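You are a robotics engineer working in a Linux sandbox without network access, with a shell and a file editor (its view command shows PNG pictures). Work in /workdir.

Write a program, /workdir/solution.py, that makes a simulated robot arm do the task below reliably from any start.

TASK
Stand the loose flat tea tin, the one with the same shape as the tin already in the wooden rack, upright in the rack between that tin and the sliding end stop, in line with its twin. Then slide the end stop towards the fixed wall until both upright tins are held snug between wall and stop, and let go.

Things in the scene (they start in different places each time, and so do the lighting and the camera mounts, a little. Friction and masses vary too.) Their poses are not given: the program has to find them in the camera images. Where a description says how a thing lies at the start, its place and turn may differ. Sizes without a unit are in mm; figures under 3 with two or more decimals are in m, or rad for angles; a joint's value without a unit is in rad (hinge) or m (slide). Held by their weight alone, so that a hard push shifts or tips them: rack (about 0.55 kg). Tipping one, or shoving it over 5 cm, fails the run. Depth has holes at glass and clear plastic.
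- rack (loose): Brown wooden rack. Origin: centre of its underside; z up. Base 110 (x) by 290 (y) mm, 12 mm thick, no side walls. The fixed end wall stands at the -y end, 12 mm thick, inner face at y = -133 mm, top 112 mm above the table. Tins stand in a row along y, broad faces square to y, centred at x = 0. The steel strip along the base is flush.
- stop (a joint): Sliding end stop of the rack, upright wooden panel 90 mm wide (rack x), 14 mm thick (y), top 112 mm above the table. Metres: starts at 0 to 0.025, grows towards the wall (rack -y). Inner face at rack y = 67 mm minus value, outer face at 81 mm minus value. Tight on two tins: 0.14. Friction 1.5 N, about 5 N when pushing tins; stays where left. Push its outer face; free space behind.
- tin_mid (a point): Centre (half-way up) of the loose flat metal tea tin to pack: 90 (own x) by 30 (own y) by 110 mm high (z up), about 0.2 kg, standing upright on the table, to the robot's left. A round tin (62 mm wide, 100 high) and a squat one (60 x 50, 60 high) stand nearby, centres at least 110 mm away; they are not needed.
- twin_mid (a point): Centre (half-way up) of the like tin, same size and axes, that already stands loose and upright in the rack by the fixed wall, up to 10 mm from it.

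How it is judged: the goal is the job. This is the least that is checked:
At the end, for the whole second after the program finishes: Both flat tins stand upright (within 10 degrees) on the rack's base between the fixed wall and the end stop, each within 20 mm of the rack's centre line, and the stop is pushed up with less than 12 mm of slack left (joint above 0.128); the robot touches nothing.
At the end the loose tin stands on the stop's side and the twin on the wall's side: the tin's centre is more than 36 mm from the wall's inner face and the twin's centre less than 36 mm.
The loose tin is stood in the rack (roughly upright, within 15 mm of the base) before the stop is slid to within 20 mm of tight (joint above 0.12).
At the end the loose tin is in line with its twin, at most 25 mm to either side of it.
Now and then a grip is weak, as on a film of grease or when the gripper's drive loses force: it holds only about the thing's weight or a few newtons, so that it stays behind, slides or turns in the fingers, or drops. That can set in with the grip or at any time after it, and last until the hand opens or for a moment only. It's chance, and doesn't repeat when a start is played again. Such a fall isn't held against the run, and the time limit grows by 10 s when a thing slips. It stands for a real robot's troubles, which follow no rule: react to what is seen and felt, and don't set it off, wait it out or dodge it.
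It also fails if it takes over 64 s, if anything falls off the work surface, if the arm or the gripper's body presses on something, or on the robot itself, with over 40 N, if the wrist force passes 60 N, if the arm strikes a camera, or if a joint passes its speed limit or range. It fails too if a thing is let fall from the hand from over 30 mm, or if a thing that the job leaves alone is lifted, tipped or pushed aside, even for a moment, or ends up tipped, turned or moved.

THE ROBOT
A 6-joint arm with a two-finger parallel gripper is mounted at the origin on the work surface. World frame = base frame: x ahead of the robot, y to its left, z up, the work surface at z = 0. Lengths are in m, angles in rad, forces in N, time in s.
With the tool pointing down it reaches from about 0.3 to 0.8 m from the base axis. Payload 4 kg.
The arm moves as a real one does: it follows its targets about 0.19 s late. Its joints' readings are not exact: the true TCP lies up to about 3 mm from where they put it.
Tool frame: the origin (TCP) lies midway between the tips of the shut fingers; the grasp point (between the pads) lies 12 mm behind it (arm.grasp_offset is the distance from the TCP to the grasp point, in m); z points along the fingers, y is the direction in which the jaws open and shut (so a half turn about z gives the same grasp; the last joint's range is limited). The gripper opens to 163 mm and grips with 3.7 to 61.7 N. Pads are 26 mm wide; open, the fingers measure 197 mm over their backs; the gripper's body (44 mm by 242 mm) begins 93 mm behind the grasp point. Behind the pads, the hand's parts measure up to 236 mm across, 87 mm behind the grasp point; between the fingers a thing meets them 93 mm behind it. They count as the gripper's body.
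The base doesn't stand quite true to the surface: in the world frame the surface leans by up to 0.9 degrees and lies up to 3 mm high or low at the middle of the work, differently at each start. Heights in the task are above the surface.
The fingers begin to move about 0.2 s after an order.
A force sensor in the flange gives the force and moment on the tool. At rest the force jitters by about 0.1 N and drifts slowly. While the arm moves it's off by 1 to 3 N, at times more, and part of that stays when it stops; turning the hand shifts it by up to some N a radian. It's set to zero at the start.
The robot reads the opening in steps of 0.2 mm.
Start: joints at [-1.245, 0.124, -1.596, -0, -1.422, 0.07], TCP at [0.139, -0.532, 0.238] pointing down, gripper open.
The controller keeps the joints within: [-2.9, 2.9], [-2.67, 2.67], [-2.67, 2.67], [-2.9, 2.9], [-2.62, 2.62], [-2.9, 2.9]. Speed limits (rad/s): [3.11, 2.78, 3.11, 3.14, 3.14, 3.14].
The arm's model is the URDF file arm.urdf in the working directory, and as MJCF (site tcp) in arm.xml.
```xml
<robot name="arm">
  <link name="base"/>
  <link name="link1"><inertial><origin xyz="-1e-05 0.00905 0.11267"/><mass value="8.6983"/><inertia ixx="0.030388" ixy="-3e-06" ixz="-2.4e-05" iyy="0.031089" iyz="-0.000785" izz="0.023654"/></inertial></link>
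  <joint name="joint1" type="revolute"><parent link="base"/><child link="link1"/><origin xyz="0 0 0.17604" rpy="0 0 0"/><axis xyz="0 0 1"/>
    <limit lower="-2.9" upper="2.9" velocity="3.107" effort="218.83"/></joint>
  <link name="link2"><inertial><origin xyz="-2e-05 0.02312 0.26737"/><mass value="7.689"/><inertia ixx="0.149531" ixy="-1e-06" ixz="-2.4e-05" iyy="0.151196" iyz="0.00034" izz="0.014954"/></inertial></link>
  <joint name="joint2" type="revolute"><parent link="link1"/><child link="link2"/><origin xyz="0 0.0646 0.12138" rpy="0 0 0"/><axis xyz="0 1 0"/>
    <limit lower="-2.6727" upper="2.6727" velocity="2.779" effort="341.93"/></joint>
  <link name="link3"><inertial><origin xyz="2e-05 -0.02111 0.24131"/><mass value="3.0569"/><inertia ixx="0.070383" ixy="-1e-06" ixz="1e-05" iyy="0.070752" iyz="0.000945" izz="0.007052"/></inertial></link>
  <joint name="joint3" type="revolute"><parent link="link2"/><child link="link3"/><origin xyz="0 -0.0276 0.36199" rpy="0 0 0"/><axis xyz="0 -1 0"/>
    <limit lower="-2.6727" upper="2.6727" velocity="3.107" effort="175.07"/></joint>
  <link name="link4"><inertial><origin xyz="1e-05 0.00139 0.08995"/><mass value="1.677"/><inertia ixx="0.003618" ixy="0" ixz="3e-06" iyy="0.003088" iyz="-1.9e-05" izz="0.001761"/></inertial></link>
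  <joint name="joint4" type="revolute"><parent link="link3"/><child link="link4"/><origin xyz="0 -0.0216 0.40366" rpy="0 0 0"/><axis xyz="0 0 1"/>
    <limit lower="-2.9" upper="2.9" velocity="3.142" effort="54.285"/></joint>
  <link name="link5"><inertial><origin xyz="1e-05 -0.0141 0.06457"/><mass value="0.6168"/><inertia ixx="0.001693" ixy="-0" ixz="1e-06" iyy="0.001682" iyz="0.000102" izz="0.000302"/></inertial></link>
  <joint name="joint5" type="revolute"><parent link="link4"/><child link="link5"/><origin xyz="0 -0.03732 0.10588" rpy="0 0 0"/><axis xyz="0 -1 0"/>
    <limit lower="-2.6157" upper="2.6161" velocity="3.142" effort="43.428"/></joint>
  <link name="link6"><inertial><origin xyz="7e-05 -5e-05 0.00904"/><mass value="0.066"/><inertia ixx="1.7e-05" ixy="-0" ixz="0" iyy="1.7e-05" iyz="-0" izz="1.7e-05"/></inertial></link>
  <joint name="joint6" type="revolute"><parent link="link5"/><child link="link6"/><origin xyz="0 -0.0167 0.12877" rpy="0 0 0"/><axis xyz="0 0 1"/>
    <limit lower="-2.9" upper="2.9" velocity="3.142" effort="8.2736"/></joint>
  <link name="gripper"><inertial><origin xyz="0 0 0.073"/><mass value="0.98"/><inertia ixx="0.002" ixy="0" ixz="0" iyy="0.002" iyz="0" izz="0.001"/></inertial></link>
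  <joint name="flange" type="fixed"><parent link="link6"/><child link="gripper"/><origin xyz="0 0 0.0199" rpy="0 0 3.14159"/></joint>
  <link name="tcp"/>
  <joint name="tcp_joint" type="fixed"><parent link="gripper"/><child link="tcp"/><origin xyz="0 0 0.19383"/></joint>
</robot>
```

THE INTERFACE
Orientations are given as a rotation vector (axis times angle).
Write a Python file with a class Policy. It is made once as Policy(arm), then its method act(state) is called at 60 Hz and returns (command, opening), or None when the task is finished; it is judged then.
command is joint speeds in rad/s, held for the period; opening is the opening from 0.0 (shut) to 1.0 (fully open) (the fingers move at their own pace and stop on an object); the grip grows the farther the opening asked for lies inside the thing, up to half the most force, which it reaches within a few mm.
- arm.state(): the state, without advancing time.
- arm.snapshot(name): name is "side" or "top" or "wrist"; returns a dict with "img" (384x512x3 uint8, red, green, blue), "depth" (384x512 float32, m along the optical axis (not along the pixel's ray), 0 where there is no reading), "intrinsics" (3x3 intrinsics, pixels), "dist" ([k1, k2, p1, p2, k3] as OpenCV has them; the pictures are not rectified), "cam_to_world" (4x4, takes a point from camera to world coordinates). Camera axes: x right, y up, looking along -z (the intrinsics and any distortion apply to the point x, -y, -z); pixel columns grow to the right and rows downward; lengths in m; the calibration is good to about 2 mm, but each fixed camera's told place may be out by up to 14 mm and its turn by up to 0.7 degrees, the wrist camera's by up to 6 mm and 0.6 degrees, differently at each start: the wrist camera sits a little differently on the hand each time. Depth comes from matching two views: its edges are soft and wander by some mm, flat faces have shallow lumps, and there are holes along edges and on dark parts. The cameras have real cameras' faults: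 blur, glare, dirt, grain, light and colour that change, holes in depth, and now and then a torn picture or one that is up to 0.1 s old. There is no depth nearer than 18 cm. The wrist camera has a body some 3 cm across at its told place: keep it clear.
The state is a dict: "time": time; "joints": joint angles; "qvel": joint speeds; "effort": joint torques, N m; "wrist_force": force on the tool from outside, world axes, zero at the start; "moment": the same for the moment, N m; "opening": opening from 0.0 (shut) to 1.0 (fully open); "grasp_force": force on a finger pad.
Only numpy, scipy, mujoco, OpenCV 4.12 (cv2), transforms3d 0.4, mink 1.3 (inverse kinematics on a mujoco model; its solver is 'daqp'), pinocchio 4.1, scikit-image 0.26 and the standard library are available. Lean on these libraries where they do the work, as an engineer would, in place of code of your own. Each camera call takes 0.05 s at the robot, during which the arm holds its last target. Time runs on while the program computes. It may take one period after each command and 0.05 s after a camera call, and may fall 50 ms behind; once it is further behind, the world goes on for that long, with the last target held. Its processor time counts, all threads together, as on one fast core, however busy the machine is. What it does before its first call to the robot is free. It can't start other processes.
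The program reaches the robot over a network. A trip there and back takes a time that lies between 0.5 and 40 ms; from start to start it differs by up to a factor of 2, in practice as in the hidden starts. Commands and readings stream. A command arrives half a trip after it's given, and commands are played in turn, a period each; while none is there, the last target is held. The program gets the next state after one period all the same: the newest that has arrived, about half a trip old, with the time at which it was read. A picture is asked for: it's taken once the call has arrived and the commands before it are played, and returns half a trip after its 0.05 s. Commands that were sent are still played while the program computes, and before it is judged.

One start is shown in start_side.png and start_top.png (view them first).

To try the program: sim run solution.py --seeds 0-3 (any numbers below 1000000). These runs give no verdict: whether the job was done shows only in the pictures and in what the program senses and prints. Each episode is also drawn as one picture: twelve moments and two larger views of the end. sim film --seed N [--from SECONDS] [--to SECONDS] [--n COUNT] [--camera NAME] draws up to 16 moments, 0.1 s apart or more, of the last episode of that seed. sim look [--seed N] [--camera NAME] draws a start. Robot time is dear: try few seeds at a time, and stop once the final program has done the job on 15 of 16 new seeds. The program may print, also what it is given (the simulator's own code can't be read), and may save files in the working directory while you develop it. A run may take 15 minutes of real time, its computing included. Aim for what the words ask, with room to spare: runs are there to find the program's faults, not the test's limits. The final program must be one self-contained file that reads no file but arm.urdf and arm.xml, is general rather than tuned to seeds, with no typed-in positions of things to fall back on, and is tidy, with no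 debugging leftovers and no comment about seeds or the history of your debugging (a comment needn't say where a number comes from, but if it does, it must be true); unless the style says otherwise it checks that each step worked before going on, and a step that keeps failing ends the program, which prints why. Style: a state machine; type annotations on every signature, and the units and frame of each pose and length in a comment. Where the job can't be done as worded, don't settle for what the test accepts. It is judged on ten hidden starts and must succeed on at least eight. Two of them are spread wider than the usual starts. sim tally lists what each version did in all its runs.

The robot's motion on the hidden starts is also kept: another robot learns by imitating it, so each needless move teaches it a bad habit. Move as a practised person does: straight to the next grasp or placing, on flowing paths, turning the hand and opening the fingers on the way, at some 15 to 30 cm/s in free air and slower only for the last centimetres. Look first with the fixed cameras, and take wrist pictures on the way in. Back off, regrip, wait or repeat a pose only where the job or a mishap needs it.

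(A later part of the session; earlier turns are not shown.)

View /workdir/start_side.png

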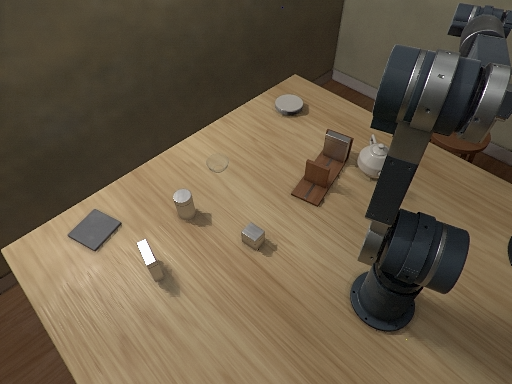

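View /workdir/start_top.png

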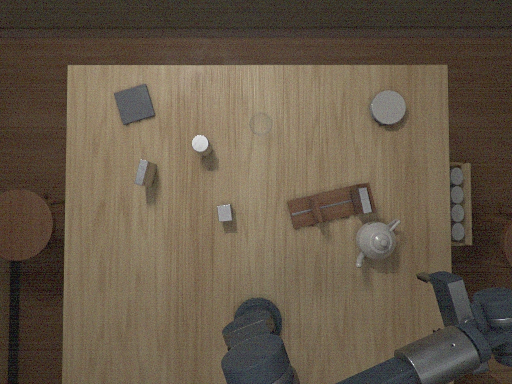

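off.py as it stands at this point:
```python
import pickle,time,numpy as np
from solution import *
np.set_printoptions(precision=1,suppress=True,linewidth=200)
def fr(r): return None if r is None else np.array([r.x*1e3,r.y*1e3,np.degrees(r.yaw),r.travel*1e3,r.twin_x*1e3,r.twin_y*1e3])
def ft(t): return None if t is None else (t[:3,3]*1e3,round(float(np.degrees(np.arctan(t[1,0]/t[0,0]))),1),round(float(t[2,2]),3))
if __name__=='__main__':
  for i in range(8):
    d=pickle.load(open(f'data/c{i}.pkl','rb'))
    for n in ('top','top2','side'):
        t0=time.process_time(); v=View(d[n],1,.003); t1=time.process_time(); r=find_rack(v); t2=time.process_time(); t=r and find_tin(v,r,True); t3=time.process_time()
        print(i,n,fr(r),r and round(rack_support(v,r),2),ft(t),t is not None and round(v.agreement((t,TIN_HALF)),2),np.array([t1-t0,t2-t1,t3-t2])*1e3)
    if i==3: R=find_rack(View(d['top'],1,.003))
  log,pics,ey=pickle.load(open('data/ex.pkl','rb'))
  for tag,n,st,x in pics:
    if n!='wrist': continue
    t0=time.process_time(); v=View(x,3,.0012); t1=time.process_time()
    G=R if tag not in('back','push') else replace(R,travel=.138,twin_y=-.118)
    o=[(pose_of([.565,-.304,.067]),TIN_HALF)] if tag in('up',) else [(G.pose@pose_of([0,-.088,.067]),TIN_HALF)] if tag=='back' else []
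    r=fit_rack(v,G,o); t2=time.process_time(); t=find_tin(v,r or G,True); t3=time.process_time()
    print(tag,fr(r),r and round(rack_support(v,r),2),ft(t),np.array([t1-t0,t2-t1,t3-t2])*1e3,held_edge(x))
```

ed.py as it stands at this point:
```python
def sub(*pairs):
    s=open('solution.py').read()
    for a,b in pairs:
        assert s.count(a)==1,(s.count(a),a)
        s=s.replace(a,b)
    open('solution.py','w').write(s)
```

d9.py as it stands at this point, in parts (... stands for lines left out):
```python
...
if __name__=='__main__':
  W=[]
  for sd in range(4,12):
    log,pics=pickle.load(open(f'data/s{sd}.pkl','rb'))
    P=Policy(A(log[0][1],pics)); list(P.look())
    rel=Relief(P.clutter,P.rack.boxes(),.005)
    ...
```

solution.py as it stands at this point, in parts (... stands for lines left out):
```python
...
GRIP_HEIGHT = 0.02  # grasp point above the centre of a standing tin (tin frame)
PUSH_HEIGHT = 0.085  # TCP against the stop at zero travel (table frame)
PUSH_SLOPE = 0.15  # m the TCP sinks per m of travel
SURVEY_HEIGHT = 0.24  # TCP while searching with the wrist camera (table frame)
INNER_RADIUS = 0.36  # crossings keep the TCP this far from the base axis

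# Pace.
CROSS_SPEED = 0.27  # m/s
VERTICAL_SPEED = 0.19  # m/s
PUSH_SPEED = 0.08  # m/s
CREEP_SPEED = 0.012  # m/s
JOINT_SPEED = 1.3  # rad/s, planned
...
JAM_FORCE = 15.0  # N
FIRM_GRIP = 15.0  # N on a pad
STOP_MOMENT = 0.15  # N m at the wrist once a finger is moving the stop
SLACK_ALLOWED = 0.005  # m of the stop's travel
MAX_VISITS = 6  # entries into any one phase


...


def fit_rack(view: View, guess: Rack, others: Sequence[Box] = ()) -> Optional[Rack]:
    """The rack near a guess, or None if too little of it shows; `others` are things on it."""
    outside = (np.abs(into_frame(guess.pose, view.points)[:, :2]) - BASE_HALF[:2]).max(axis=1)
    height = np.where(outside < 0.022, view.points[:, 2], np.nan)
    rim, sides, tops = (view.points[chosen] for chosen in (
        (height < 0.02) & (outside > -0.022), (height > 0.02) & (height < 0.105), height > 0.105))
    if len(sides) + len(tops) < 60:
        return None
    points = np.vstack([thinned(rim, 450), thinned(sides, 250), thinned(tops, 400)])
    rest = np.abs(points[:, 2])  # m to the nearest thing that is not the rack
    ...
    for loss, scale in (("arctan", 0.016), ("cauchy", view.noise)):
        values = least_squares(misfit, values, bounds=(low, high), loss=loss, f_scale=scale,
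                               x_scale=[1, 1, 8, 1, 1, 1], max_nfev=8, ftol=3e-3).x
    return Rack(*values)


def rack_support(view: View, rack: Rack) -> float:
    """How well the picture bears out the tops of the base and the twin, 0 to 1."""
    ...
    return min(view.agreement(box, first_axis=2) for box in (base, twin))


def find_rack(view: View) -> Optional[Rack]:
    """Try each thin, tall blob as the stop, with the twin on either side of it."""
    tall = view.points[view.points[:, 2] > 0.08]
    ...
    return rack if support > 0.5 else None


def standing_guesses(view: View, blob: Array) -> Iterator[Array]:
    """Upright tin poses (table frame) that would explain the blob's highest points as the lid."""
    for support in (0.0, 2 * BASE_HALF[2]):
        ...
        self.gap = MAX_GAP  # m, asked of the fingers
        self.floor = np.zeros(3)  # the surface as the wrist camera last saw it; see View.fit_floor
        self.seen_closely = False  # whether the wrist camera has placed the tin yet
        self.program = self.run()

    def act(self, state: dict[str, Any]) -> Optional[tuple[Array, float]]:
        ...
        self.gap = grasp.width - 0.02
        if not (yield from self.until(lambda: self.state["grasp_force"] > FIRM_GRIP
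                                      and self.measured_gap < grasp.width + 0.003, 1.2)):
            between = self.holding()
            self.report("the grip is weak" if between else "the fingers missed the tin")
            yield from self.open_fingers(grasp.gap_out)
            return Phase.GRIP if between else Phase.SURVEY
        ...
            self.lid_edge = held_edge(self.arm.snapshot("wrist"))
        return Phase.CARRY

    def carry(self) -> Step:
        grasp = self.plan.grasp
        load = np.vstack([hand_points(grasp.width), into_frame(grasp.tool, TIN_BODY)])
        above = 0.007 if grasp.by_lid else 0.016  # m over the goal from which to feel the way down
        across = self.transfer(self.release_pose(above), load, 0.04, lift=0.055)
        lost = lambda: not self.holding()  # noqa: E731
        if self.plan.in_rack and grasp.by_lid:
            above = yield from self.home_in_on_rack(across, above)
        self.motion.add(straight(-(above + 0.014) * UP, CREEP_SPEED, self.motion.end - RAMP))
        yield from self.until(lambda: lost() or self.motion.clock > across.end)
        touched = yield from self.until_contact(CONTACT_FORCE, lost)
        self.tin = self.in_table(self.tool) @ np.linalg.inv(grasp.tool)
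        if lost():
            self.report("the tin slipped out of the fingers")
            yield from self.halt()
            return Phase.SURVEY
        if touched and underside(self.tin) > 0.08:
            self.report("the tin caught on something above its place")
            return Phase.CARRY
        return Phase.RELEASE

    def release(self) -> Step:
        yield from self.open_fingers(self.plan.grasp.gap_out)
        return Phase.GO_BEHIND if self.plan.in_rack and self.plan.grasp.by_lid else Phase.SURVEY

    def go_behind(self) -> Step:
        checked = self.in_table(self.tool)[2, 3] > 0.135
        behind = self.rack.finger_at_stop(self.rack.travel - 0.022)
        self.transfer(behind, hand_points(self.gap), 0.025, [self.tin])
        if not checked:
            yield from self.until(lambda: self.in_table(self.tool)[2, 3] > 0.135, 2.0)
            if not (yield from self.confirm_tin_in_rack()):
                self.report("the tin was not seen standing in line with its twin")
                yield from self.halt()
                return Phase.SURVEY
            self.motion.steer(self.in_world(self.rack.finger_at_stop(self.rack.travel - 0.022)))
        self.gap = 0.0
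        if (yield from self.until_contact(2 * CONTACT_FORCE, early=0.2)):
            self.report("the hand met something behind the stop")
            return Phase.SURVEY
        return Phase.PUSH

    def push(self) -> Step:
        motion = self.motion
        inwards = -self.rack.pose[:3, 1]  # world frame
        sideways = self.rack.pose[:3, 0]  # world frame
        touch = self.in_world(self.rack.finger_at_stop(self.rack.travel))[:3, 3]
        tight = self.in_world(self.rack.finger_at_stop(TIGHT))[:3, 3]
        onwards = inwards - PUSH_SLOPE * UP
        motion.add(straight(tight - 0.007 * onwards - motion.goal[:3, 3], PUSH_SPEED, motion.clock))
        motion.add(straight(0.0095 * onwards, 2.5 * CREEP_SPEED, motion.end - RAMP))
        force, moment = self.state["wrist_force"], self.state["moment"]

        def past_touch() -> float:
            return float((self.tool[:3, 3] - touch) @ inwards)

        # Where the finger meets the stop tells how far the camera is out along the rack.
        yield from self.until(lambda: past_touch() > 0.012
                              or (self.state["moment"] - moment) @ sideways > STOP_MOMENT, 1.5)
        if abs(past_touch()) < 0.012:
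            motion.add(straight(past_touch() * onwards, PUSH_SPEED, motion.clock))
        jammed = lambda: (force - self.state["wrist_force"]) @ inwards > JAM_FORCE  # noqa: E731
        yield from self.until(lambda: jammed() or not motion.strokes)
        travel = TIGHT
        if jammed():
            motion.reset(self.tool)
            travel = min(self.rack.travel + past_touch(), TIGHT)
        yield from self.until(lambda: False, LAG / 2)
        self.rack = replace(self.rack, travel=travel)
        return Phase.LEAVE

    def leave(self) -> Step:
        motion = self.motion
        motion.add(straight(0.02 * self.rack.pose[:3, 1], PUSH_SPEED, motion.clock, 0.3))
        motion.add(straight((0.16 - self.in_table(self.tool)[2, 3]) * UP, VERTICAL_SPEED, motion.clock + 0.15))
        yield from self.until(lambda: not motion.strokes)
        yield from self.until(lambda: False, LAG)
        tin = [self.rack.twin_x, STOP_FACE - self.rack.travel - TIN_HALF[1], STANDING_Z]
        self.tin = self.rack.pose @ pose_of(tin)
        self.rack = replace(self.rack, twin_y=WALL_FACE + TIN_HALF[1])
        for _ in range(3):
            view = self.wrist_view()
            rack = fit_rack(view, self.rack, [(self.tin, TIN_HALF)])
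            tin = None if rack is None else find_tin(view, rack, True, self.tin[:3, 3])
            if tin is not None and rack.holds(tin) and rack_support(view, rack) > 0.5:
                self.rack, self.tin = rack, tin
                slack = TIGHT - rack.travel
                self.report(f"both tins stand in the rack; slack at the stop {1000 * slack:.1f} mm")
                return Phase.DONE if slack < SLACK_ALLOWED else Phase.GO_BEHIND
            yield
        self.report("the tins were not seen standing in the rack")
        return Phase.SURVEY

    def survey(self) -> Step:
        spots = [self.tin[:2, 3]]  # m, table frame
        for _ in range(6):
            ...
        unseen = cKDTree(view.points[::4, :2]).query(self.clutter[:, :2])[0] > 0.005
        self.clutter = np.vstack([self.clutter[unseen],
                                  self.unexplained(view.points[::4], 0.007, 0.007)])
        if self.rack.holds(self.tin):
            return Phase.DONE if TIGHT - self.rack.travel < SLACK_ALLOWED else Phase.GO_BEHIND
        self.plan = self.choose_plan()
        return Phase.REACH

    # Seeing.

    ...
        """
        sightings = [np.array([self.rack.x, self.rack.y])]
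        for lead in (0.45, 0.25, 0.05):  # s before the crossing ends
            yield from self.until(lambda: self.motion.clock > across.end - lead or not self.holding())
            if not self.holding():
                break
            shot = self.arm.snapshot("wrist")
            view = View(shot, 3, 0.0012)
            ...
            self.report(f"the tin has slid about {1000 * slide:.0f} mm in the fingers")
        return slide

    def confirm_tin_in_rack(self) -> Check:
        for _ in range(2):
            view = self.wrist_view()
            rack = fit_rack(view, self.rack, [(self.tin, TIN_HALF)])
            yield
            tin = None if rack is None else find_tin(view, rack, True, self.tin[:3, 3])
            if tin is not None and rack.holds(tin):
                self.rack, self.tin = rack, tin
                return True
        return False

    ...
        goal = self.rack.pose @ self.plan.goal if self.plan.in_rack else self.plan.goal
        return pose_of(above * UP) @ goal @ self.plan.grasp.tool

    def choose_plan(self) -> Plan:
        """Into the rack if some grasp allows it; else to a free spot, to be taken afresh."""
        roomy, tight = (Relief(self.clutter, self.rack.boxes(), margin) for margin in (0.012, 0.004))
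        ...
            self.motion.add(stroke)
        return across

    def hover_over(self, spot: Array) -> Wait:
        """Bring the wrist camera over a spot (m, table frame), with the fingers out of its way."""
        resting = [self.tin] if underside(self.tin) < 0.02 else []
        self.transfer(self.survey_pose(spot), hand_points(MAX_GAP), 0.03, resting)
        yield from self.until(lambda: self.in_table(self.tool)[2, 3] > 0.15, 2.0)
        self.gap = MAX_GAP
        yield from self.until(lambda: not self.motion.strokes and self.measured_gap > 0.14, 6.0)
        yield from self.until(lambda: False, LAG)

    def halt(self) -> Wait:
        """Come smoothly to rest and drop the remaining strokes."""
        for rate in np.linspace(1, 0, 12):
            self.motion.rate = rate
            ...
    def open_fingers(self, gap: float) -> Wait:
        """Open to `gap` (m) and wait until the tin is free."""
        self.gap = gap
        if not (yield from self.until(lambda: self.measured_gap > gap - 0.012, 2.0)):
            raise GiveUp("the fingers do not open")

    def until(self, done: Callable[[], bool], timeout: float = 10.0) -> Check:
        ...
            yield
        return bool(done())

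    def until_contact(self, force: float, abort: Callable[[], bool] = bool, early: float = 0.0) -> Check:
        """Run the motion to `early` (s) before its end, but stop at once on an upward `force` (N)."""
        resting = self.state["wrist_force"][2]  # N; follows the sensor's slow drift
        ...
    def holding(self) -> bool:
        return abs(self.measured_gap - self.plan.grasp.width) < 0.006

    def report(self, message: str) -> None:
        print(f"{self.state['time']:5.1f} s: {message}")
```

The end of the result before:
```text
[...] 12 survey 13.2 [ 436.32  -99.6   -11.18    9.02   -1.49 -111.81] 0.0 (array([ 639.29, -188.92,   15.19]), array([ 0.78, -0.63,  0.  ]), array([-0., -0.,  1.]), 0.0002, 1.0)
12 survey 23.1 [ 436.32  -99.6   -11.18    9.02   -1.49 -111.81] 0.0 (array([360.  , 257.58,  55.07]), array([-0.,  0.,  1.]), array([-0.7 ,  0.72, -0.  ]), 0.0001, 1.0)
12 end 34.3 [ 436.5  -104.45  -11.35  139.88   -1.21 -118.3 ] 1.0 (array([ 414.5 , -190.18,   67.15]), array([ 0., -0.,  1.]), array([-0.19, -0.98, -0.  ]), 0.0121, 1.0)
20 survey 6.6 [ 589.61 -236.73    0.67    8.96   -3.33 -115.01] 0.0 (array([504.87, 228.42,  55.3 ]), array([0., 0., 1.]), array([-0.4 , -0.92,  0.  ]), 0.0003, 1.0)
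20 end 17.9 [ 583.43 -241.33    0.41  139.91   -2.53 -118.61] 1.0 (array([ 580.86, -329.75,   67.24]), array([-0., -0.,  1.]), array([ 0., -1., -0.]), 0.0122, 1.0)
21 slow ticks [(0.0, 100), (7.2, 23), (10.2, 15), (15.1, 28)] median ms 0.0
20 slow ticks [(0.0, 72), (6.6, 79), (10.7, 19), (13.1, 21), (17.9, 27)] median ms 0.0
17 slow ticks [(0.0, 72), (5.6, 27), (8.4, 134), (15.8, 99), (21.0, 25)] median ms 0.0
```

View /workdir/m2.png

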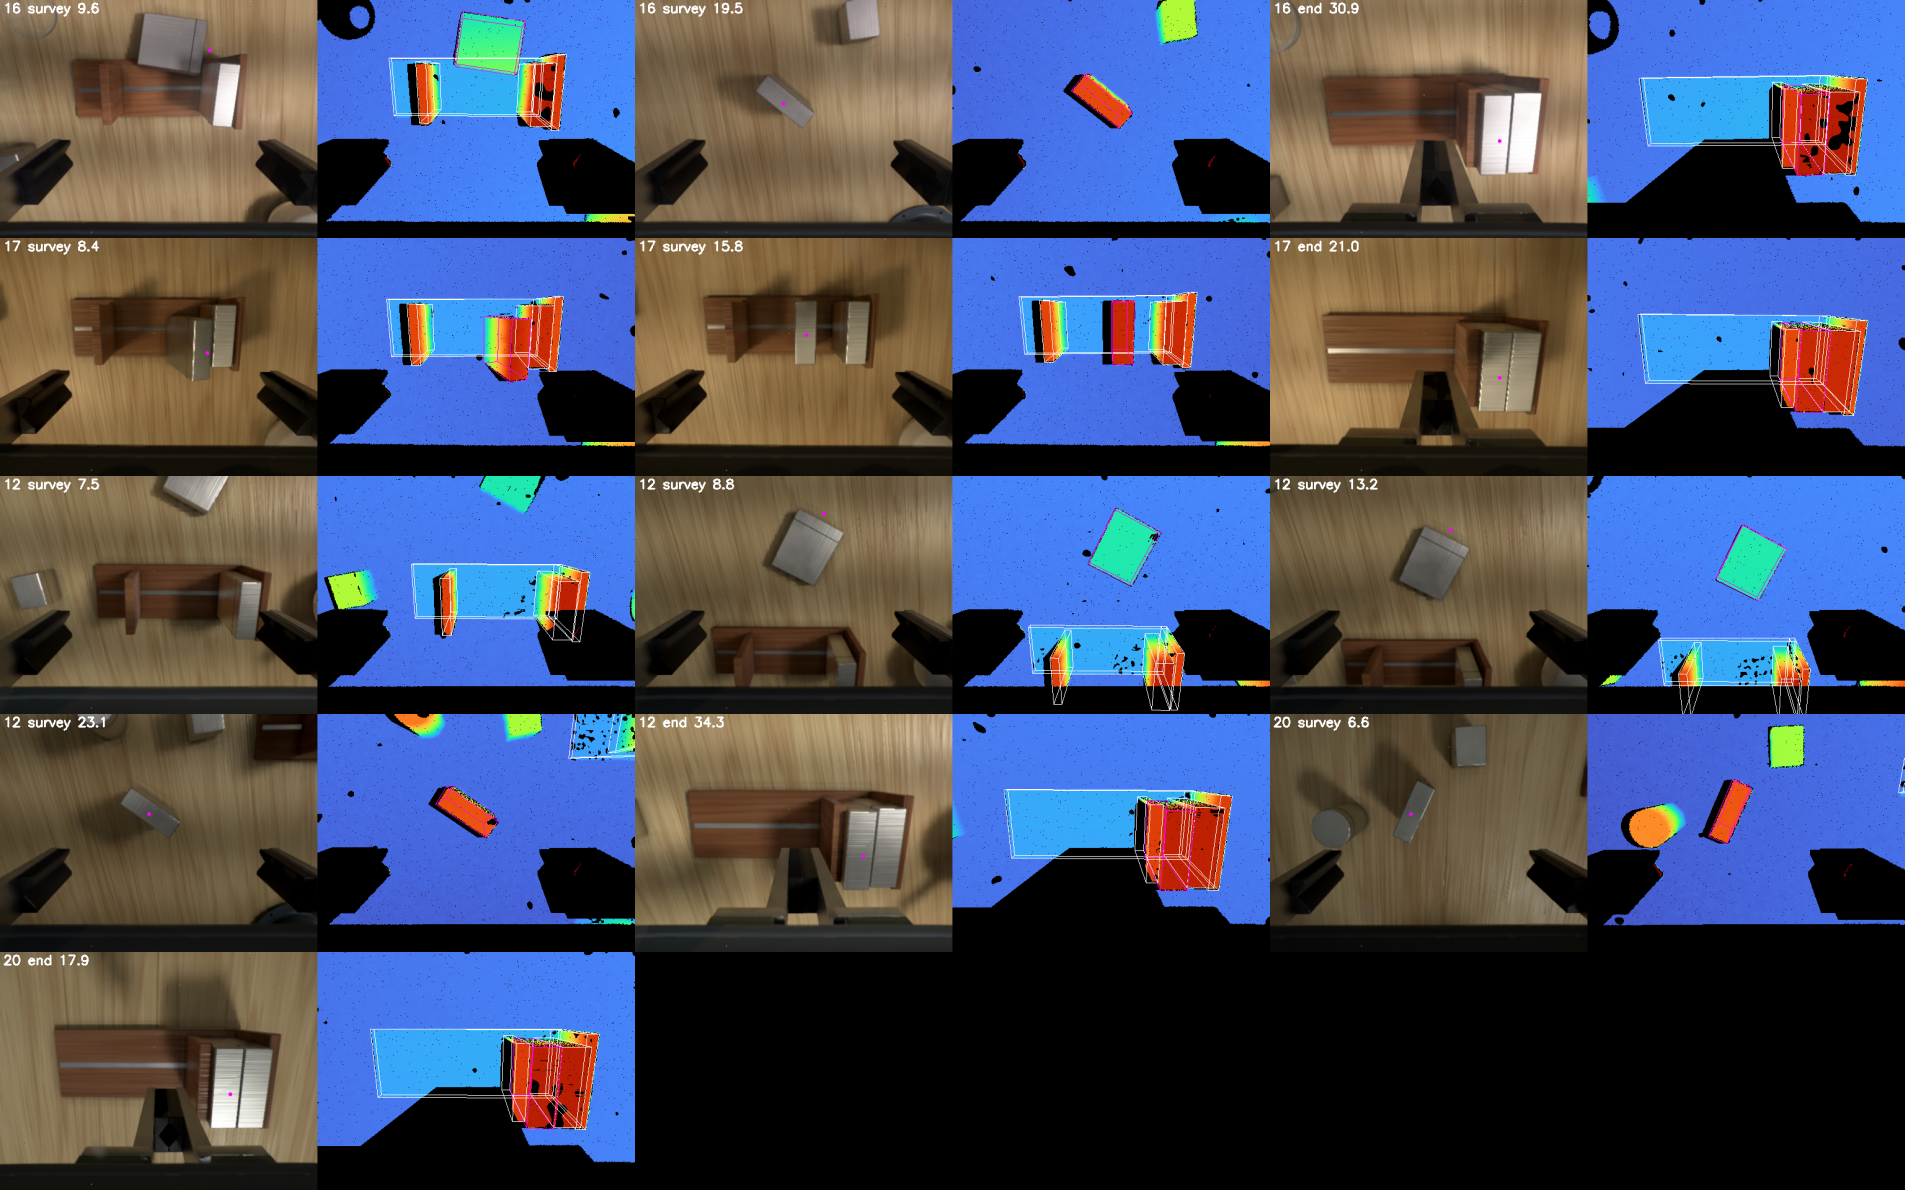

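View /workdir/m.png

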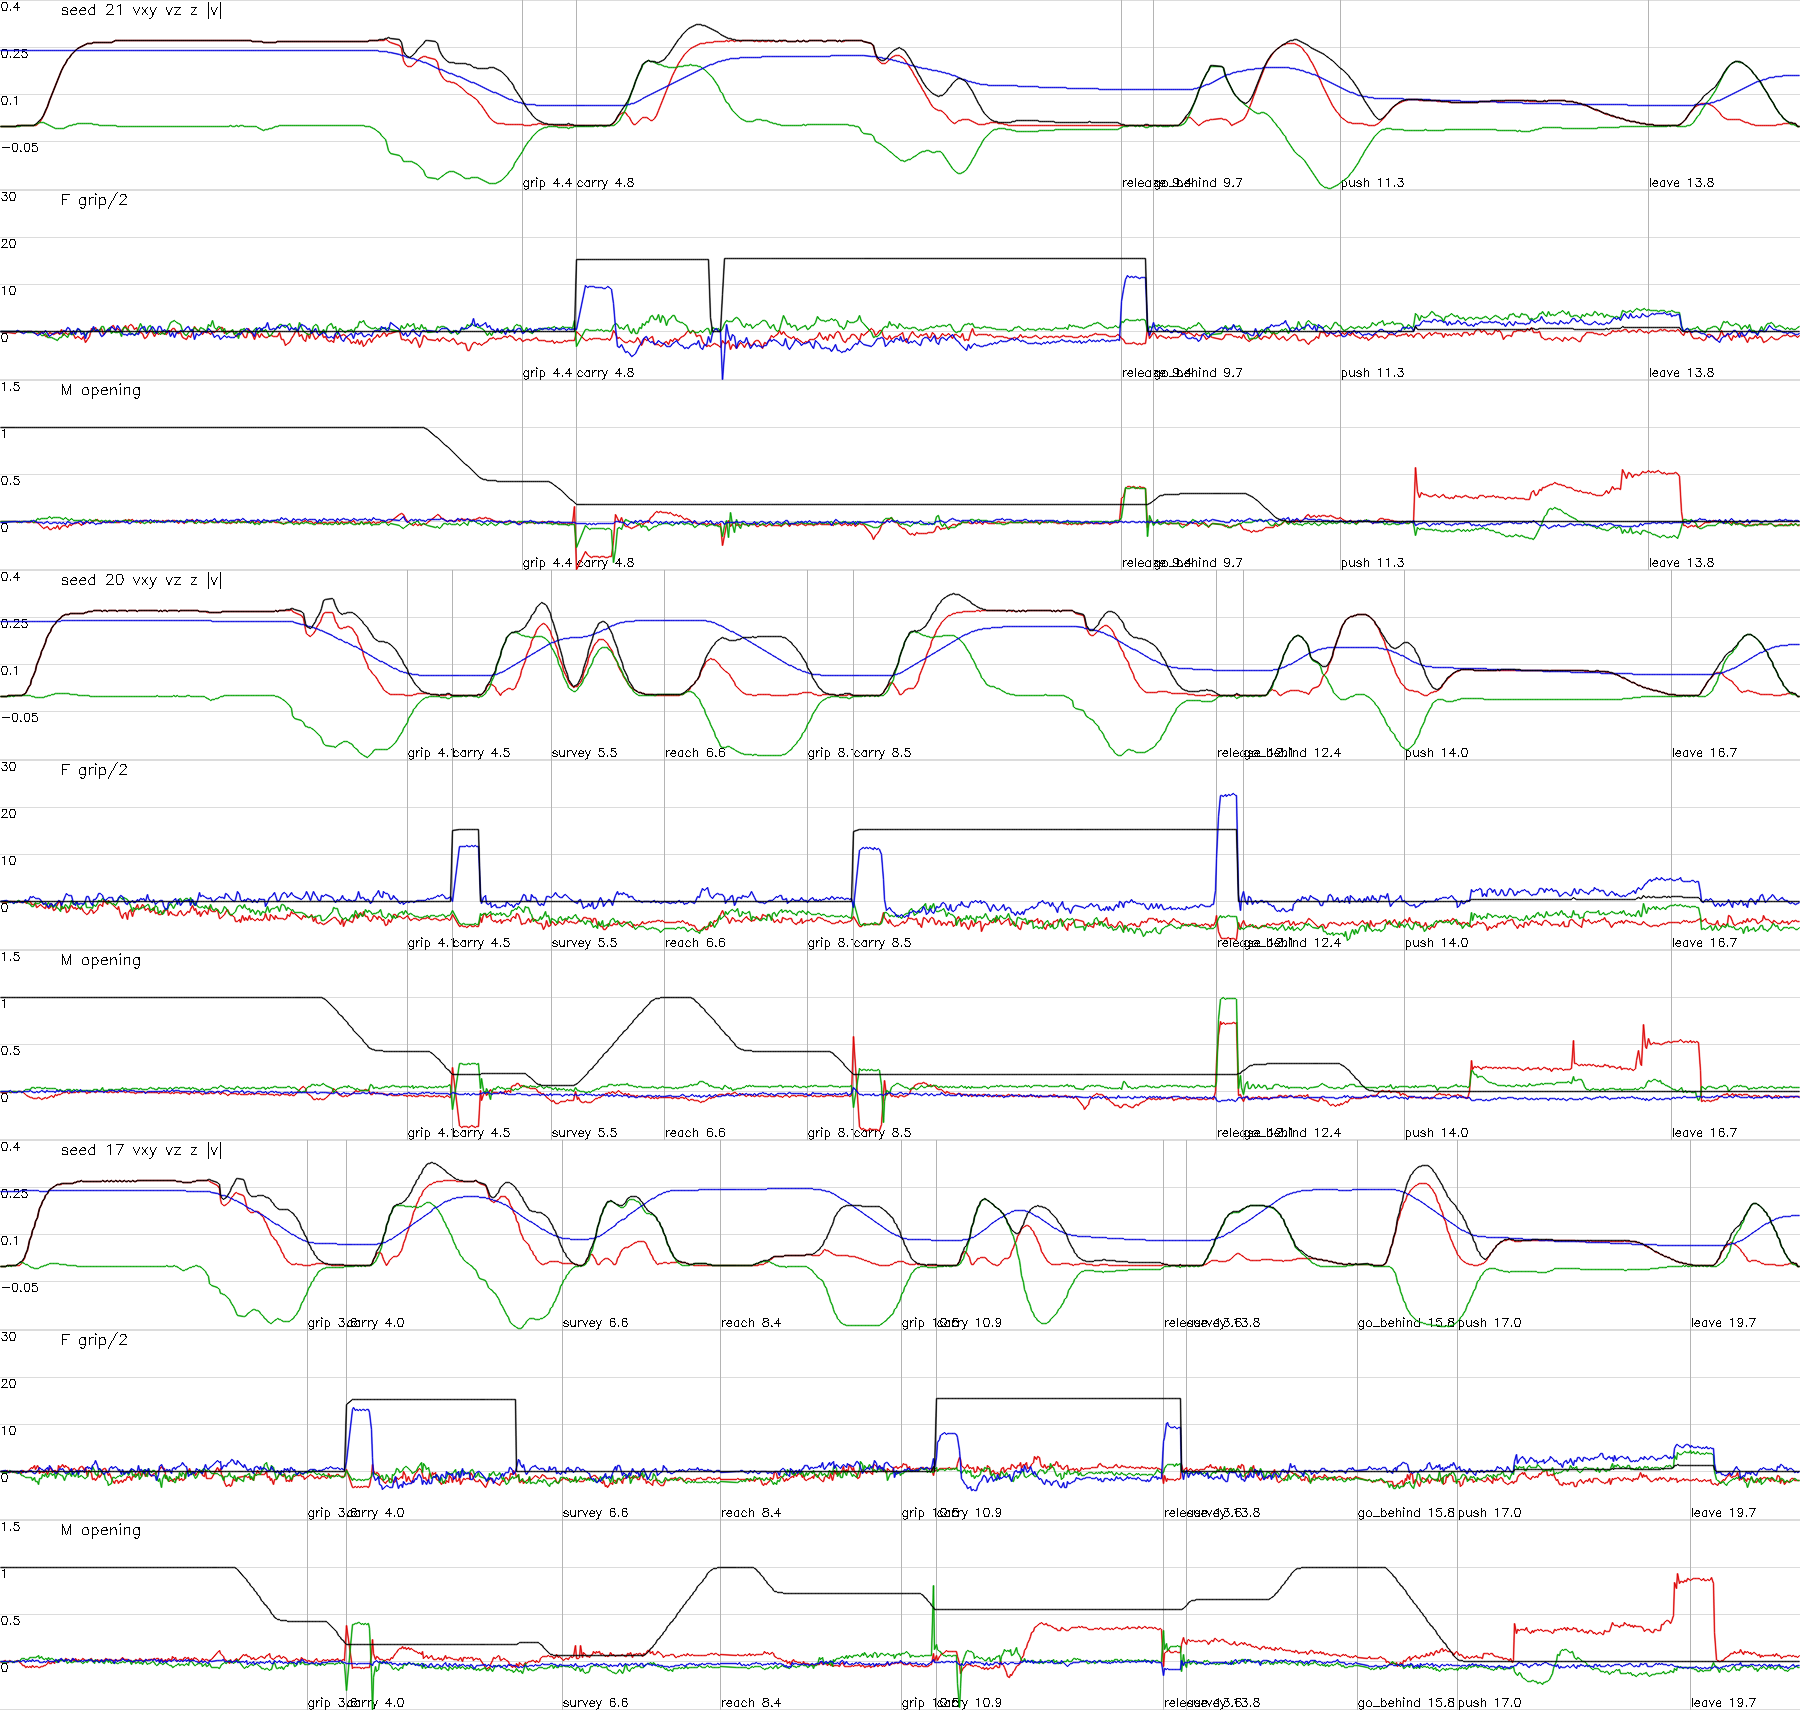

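```bash
cd /workdir; python - <<'E'
from off import *
np.set_printoptions(precision=2)
for sd in range(0,22):
    log,pics=pickle.load(open(f'data/s{sd}.pkl','rb'))
    L=[l for l in log if l[0]=='push']
    if not L: continue
    R=Rack(*[p for p in pics if p[0]=='leave'][0][4]); m=np.array([l[1]['moment']@R.pose[:3,0] for l in L]); m-=np.median(m[:15])
    y=np.array([into_frame(R.pose,l[3][:3,3])[1] for l in L]); d=(y-y[-1])*1e3
    f=lambda a,b: np.median(m[(d<=a)&(d>=b)])
    E=Rack(*[p for p in pics if p[0]=='end'][0][4])
    print(sd,'stop %.2f tin %.2f last %.2f end %.2f'%(f(100,70),f(35,15),f(6,3),f(.7,-1)),'rack moved',into_frame(R.pose,E.pose[:3,3])[:2]*1e3)
E
```

```bash
cd /workdir; python - <<'E'
from ed import sub
s=open('solution.py').read()
a=s.index('    def carry(self)'); b=s.index('    def survey(self)')
c=s.index('    def until_contact('); d=s.index('    def report(')
e=s.index('    def hover_over('); f=s.index('    def halt(')
g=s.index('def find_rack('); h=s.index('def standing_guesses(')
sub((s[a:b],'''    def carry(self) -> Step:
        grasp = self.plan.grasp
        load = np.vstack([hand_points(grasp.width), into_frame(grasp.tool, TIN_BODY)])
        above = 0.007 if grasp.by_lid else 0.016  # m over the goal from which to feel the way down
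        across = self.transfer(self.release_pose(above), load, 0.04, lift=0.055)
        if self.plan.in_rack and grasp.by_lid:
            above = yield from self.home_in_on_rack(across, above)
        self.motion.add(straight(-(above + 0.014) * UP, CREEP_SPEED, self.motion.end - RAMP))
        yield from self.until(lambda: self.lost_tin() or self.motion.clock > across.end)
        touched = yield from self.until_contact(CONTACT_FORCE, self.lost_tin)
        self.tin = self.in_table(self.tool) @ np.linalg.inv(grasp.tool)
        if self.lost_tin():
            self.report("the tin slipped out of the fingers")
            # Stop at once, and no lower than the hand is now: the tin may stand right below it.
            target = self.motion.pose_at(self.motion.clock)
            self.motion.reset(pose_of(max(self.tool[2, 3] - target[2, 3], 0.0) * UP) @ target)
            return Phase.SURVEY
        if touched and underside(self.tin) > 0.08:
            self.report("the tin caught on something above its place")
            return Phase.CARRY
        return Phase.RELEASE

    def release(self) -> Step:
        yield from self.open_fingers(self.plan.grasp.gap_out)
        self.tin = self.release_pose(0.0) @ np.linalg.inv(self.plan.grasp.tool)
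        self.tin_in_rack = False
        return Phase.GO_BEHIND if self.plan.in_rack and self.plan.grasp.by_lid else Phase.SURVEY

    def go_behind(self) -> Step:
        if self.tin_in_rack:
            self.gap = 0.0
            yield from self.until(lambda: self.measured_gap < 0.11, 2.0)
        self.transfer(self.behind_stop(), hand_points(self.measured_gap), 0.025, [self.tin])
        if not self.tin_in_rack:
            yield from self.until(lambda: self.in_table(self.tool)[2, 3] > DEPTH_HEIGHT, 2.0)
            if not (yield from self.confirm_tin_in_rack()):
                self.report("the tin was not seen standing in line with its twin")
                yield from self.halt()
                return Phase.SURVEY
            self.motion.steer(self.in_world(self.behind_stop()))
            self.gap = 0.0
        end = self.motion.end - RAMP / 2
        if (yield from self.until_contact(2 * CONTACT_FORCE, lambda: self.motion.clock > end)):
            self.report("the hand met something behind the stop")
            return Phase.SURVEY
        return Phase.PUSH

    def push(self) -> Step:
        motion = self.motion
        sideways, inwards = self.rack.pose[:3, 0], -self.rack.pose[:3, 1]  # world frame
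        onwards = inwards - PUSH_SLOPE * UP
        touch = self.in_world(self.rack.finger_at_stop(self.rack.travel))[:3, 3]  # m, world frame
        tight = self.in_world(self.rack.finger_at_stop(TIGHT))[:3, 3]  # m, world frame
        last = 0.007  # m before tight, from where it goes gently
        motion.add(straight(tight - last * onwards - motion.goal[:3, 3], PUSH_SPEED, motion.clock))
        motion.add(straight((last + SQUEEZE) * onwards, PUSH_SPEED / 3, motion.end - RAMP))
        force, moment = self.state["wrist_force"], self.state["moment"]

        def past_touch() -> float:
            return float((self.tool[:3, 3] - touch) @ inwards)

        def jammed() -> bool:
            return bool((force - self.state["wrist_force"]) @ inwards > JAM_FORCE)

        # Where the finger meets the stop tells how far the camera is out along the rack.
        yield from self.until(lambda: past_touch() > 0.012
                              or (self.state["moment"] - moment) @ sideways > STOP_MOMENT, 1.5)
        if abs(past_touch()) < 0.012:
            motion.add(straight(past_touch() * onwards, PUSH_SPEED, motion.clock))
        yield from self.until(lambda: jammed() or not motion.strokes)
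        travel = TIGHT
        if jammed():
            motion.reset(self.tool)
            travel = min(self.rack.travel + past_touch(), TIGHT)
        yield from self.pause(LAG / 2)
        self.pushes += 1
        self.rack = replace(self.rack, travel=travel, twin_y=WALL_FACE + TIN_HALF[1])
        centre = [into_frame(self.rack.pose, self.tin[:3, 3])[0], STOP_FACE - travel - TIN_HALF[1]]
        self.tin = self.rack.pose @ pose_of([*centre, STANDING_Z])
        return Phase.LEAVE

    def leave(self) -> Step:
        motion = self.motion
        rise = DEPTH_HEIGHT + 0.02 - self.in_table(self.tool)[2, 3]  # m
        motion.add(straight(0.02 * self.rack.pose[:3, 1], PUSH_SPEED, motion.clock, 0.3))
        motion.add(straight(rise * UP, VERTICAL_SPEED, motion.clock + 0.15))
        yield from self.until(lambda: not motion.strokes)
        yield from self.pause(LAG)
        if not (yield from self.confirm_tin_in_rack()):
            self.report("the tins were not seen standing in the rack")
            return Phase.SURVEY
        return self.after_tin_in_rack()

'''),
('''        if self.rack.holds(self.tin):
            return Phase.DONE if TIGHT - self.rack.travel < SLACK_ALLOWED else Phase.GO_BEHIND
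        self.plan = self.choose_plan()
        return Phase.REACH
''','''        self.tin_in_rack = self.rack.holds(self.tin) and twin_stands(view, self.rack)
        if self.tin_in_rack:
            return self.after_tin_in_rack()
        if self.rack.holds(self.tin):
            raise GiveUp("the twin no longer stands by the wall")
        self.plan = self.choose_plan()
        return Phase.REACH

    def after_tin_in_rack(self) -> Phase:
        """What remains once both tins have been seen standing in line."""
        slack = max(TIGHT - self.rack.travel, 0.0)  # m
        if slack < SLACK_ALLOWED:
            self.report(f"done: both tins stand in the rack, with {1000 * slack:.1f} mm of slack")
            return Phase.DONE
        if self.pushes >= MAX_PUSHES:
            raise GiveUp(f"the stop stays {1000 * slack:.0f} mm short of tight")
        return Phase.GO_BEHIND
'''),
(s[c:d],'''    def pause(self, duration: float) -> Wait:
        """Let the motion run for `duration` (s)."""
        yield from self.until(lambda: False, duration)

    def until_contact(self, force: float, done: Optional[Callable[[], bool]] = None) -> Check:
        """Run the motion to its end, or until `done`, but stop at once on an upward `force` (N).

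        Returns whether there was contact. The sensor is noisier in motion, so the threshold
        grows with speed.
        """
        resting = self.state["wrist_force"][2]  # N; follows the sensor's slow drift
        while self.motion.strokes and not (done and done()):
            excess = self.state["wrist_force"][2] - resting
            if excess > force + 10 * np.abs(self.state["qvel"][:3]).max():
                self.motion.reset(self.tool)
                return True
            resting += excess * PERIOD / 0.5
            yield
        return False

    # Feeling.

    @property
    def measured_gap(self) -> float:
        """Between the fingers, m."""
        return self.state["opening"] * MAX_GAP

    def lost_tin(self) -> bool:
        """Whether the fingers have closed further than the tin would let them."""
        return self.measured_gap < self.plan.grasp.width - 0.0025

'''),
(s[e:f],'''    def hover_over(self, spot: Array) -> Wait:
        """Bring the wrist camera over a spot (m, table frame), with the fingers out of its way."""
        clear = 0.16  # m, table frame: above the tin however it has come to rest
        lift = clear - self.in_table(self.motion.goal)[2, 3]
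        self.transfer(self.survey_pose(spot), hand_points(MAX_GAP), 0.03, lift=lift)
        yield from self.until(lambda: self.in_table(self.tool)[2, 3] > clear - 0.01, 2.0)
        self.gap = MAX_GAP
        yield from self.until(lambda: not self.motion.strokes and self.measured_gap > 0.14, 6.0)
        yield from self.pause(LAG)

'''),
(s[g:h],'''def twin_stands(view: View, rack: Rack) -> bool:
    return view.agreement(rack.boxes()[-1], first_axis=2) > 0.5


def find_rack(view: View) -> Optional[Rack]:
    """Try each thin, tall blob as the stop, with the twin on either side of it."""
    stop_y = STOP_FACE + STOP_HALF[1]  # m, rack frame: the stop's centre at zero travel
    twin_y = WALL_FACE + TIN_HALF[1] + 0.003  # m, rack frame: the middle of twin and wall together
    tall = view.points[view.points[:, 2] > 0.08]
    found = []
    for blob in blobs(tall, 25):
        centre, size, axes = outline(blob[:, :2])
        if not (0.055 < size[0] < 0.125 and size[1] < 0.04):
            continue
        for along in (axes[1], -axes[1]):
            expected = centre - (stop_y - 0.012 - twin_y) * along
            twin = tall[np.linalg.norm(tall[:, :2] - expected, axis=1) < 0.06]
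            if len(twin) < 60:
                continue
            line = centre - np.median(twin[:, :2], axis=0)
            length = np.linalg.norm(line)
            origin = centre - line * (1 + twin_y / length)
            yaw = np.arctan2(-line[0], line[1])
            rack = fit_rack(view, Rack(*origin, yaw, stop_y - twin_y - length, 0.0, twin_y))
            if rack is not None:
                found.append((rack_support(view, rack), rack))
    support, rack = max(found, key=lambda entry: entry[0], default=(0.0, None))
    return rack if support > 0.5 else None


'''),
("self.motion.clock > across.end - lead or not self.holding())\n            if not self.holding():\n                break","self.motion.clock > across.end - lead or self.lost_tin())\n            if self.lost_tin():\n                break"),
("            between = self.holding()\n","            between = abs(self.measured_gap - grasp.width) < 0.005\n"),
('''        if not (yield from self.until(lambda: self.measured_gap > gap - 0.012, 2.0)):''','''        if not (yield from self.until(lambda: self.measured_gap > gap - 0.012
                                      and self.state["grasp_force"] < 2.0, 2.0)):'''),
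('''    def confirm_tin_in_rack(self) -> Check:
        for _ in range(2):''','''    def confirm_tin_in_rack(self) -> Check:
        """Whether the wrist camera sees both tins standing in line; updates rack and tin if so."""
        for _ in range(3):'''),
('''            if tin is not None and rack.holds(tin):
                self.rack, self.tin = rack, tin
                return True''','''            if tin is not None and rack.holds(tin) and twin_stands(view, rack):
                self.rack, self.tin, self.tin_in_rack = rack, tin, True
                return True'''),
('''        self.program = self.run()''','''        self.tin_in_rack = False  # whether it has been seen there since it was last let go
        self.pushes = 0
        self.program = self.run()'''),
('''    def choose_plan(''','''    def behind_stop(self) -> Array:
        """Tool pose (table frame) from which to start the push."""
        return self.rack.finger_at_stop(self.rack.travel - 0.022)

    def choose_plan('''),
("MAX_VISITS = 6 ","MAX_PUSHES = 3  # each may shift the light rack a little\nMAX_VISITS = 6 "),
("SLACK_ALLOWED = 0.005","SQUEEZE = 0.002  # m pushed beyond tight, to take up what play is left\nSLACK_ALLOWED = 0.005"),
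("SURVEY_HEIGHT = 0.24 ","DEPTH_HEIGHT = 0.135  # TCP from which the wrist camera has depth on the lids (table frame)\nSURVEY_HEIGHT = 0.24 "),
("PUSH_SPEED = 0.08 ","PUSH_SPEED = 0.09 "),
('''height < 0.105), height > 0.105))''','''height < 0.105),
        (height > 0.105) & (height < 0.135)))'''),
('''    rim, sides, tops = (view.points[chosen] for chosen in (
        (height < 0.02) & (outside > -0.022), (height > 0.02) & (height < 0.105),
        (height > 0.105) & (height < 0.135)))
''','''    rim = view.points[(height < 0.02) & (outside > -0.022)]
    sides = view.points[(height > 0.02) & (height < 0.105)]
    tops = view.points[(height > 0.105) & (height < 0.135)]
'''),
('''    return Rack(*values)

''','''    gaps = misfit(values)[:len(points)][points[:, 2] > 0.02]
    return Rack(*values) if np.mean(gaps < 0.001 + 2 * view.noise) > 0.55 else None

'''),
("or None if too little of it shows;","or None if too little of it shows or fits;"),
)
E
cat > reg.py <<'E'
from d9 import *
import glob
for sd in range(0,200):
    try: log,pics=pickle.load(open(f'data/s{sd}.pkl','rb'))
    except: continue
    out=[]
    for ph,n,st,x,r,t in pics:
        if ph=='look':
            v=View(x,1,.003); R=find_rack(v); out.append('look:%s'%(R and (round(rack_support(v,R),2),find_tin(v,R,True) is not None),))
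        if n=='wrist' and ph in('carry','go_behind','leave'):
            v=View(x,3,.0012); R=Rack(*r); o=[(t,TIN_HALF)] if ph!='carry' else []
            r2=fit_rack(v,R,o)
            if r2 is None: out.append(ph+':None'); continue
            if ph=='carry': out.append('carry:%.0f'%(1e3*np.hypot(r2.x-R.x,r2.y-R.y)))
            else:
                T=find_tin(v,r2,True,t[:3,3]); out.append('%s: twin %.2f '%(ph,v.agreement(r2.boxes()[-1],2))+('None' if T is None else 'tin %.2f dx %.1f x %.1f'%(v.agreement((T,TIN_HALF)),1e3*(into_frame(r2.pose,T[:3,3])[0]-r2.twin_x),1e3*into_frame(r2.pose,T[:3,3])[0])))
    print(sd,' | '.join(out))
E
OMP_NUM_THREADS=1 python reg.py; OMP_NUM_THREADS=1 python off.py | head -24 | grep -c None
```

```text
0 stop 0.29 tin 0.33 last 0.39 end 0.44 rack moved [ 0.83 -1.68]
1 stop 0.29 tin 0.31 last 0.35 end 0.49 rack moved [-0.24 -1.58]
2 stop 0.28 tin 0.30 last 0.36 end 0.73 rack moved [ 0.71 -3.5 ]
3 stop 0.30 tin 0.31 last 0.35 end 0.48 rack moved [ 1.12 -3.59]
4 stop 0.30 tin 0.35 last 0.36 end 0.66 rack moved [ 0.42 -1.32]
5 stop 0.30 tin 0.34 last 0.32 end 0.33 rack moved [ 1.01 -4.81]
6 stop 0.32 tin 0.37 last 0.38 end 0.58 rack moved [ 0.36 -1.6 ]
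7 stop 0.30 tin 0.34 last 0.30 end 0.34 rack moved [ 0.68 -1.89]
8 stop 0.29 tin 0.34 last 0.33 end 0.52 rack moved [ 0.36 -2.31]
9 stop 0.29 tin 0.33 last 0.35 end 0.63 rack moved [-2.06 -1.64]
10 stop 0.29 tin 0.29 last 0.32 end 0.45 rack moved [ 0.37 -2.01]
11 stop 0.28 tin 0.30 last 0.25 end 0.44 rack moved [-0.04 -1.6 ]
12 stop 0.25 tin 0.31 last 0.36 end 0.36 rack moved [ 0.82 -2.52]
13 stop 0.29 tin 0.33 last 0.35 end 0.65 rack moved [ 0.43 -3.15]
14 stop 0.28 tin 0.35 last 0.38 end 0.82 rack moved [ 0.22 -4.03]
15 stop 0.30 tin 0.31 last 0.35 end 0.67 rack moved [ 0.78 -0.8 ]
16 stop 0.34 tin 0.39 last 0.41 end 0.76 rack moved [-0.99 -3.22]
17 stop 0.28 tin 0.33 last 0.38 end 0.80 rack moved [-0.24 -1.28]
18 stop 0.30 tin 0.33 last 0.38 end 0.78 rack moved [-4.71 -8.35]
19 stop 0.28 tin 0.30 last 0.31 end 0.44 rack moved [ 0.62 -2.75]
20 stop 0.31 tin 0.33 last 0.51 end 0.58 rack moved [-1.86 -4.3 ]
21 stop 0.27 tin 0.32 last 0.34 end 0.52 rack moved [-0.1  -2.64]
```

```text
0 look:(0.95, True) | carry:6 | go_behind: twin 1.00 tin 1.00 dx -0.1 x 2.5 | leave: twin 1.00 tin 1.00 dx -0.1 x 2.5
1 look:(0.99, True) | carry:2 | go_behind: twin 1.00 tin 1.00 dx -1.0 x -1.0 | leave: twin 1.00 tin 1.00 dx 0.4 x 0.2
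2 look:(0.94, True) | carry:3 | go_behind: twin 1.00 tin 1.00 dx -1.4 x 0.8 | leave: twin 1.00 tin 1.00 dx -1.9 x -0.4
3 look:(1.0, True) | carry:1 | go_behind: twin 1.00 tin 1.00 dx -0.2 x -0.8 | leave: twin 1.00 tin 1.00 dx 0.8 x -0.1
4 look:(0.95, True) | carry:5 | go_behind: twin 1.00 tin 1.00 dx -0.3 x -1.5 | leave: twin 1.00 tin 1.00 dx -0.5 x -1.7
5 look:(0.97, True) | carry:4 | go_behind: twin 1.00 tin 1.00 dx 0.5 x 0.4 | leave: twin 1.00 tin 1.00 dx 0.7 x 0.2
6 look:(0.93, True) | carry:5 | go_behind: twin 1.00 tin 1.00 dx -3.3 x -1.7 | leave: twin 1.00 tin 1.00 dx -2.0 x -2.1
7 look:(0.99, True) | carry:7 | go_behind: twin 1.00 tin 1.00 dx 2.4 x 4.8 | leave: twin 1.00 tin 1.00 dx 1.0 x 4.1
8 look:(0.98, True) | carry:5 | go_behind: twin 1.00 tin 1.00 dx -3.5 x -3.3 | leave: twin 1.00 tin 1.00 dx -2.0 x -3.3
9 look:(0.92, True) | leave: twin 1.00 tin 1.00 dx 0.5 x 5.0
10 look:(0.99, True) | carry:3 | go_behind: twin 1.00 tin 1.00 dx 4.0 x 0.8 | leave: twin 1.00 tin 1.00 dx 2.3 x 0.3
11 look:(0.99, True) | carry:9 | carry:0 | go_behind: twin 1.00 tin 1.00 dx 0.4 x 3.6 | leave: twin 1.00 tin 1.00 dx 1.3 x 3.8
12 look:(0.92, True) | carry:8 | carry:3 | go_behind: twin 1.00 tin 1.00 dx -2.1 x -4.8 | leave: twin 1.00 tin 1.00 dx -3.2 x -4.8
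13 look:(1.0, True) | carry:5 | carry:3 | go_behind: twin 1.00 tin 1.00 dx -5.6 x -2.6 | leave: twin 1.00 tin 1.00 dx -4.2 x -2.7
14 look:(0.97, True) | carry:4 | go_behind: twin 1.00 tin 1.00 dx -1.3 x -0.7 | leave: twin 1.00 tin 1.00 dx -1.3 x -1.1
15 look:(0.99, True) | leave: twin 1.00 tin 1.00 dx -0.3 x -3.8
16 look:(0.94, True) | carry:4 | carry:2 | go_behind: twin 1.00 tin 1.00 dx -3.3 x -5.2 | leave: twin 1.00 tin 1.00 dx -2.8 x -4.8
17 look:(1.0, True) | carry:6 | leave: twin 1.00 tin 1.00 dx -0.1 x -0.5
18 look:(0.99, True) | carry:4 | go_behind: twin 1.00 tin 1.00 dx 1.0 x -0.3 | leave: twin 0.99 tin 1.00 dx -0.8 x -0.5
19 look:(0.97, True) | carry:6 | carry:2 | go_behind: twin 1.00 tin 1.00 dx -1.4 x -0.0 | leave: twin 1.00 tin 1.00 dx -1.8 x -1.0
20 look:(1.0, True) | carry:7 | go_behind: twin 1.00 tin 1.00 dx 0.4 x -4.0 | leave: twin 1.00 tin 1.00 dx -0.0 x -2.1
21 look:(0.93, True) | carry:2 | go_behind: twin 1.00 tin 1.00 dx 0.1 x 2.4 | leave: twin 1.00 tin 1.00 dx -0.8 x 2.2
0
```

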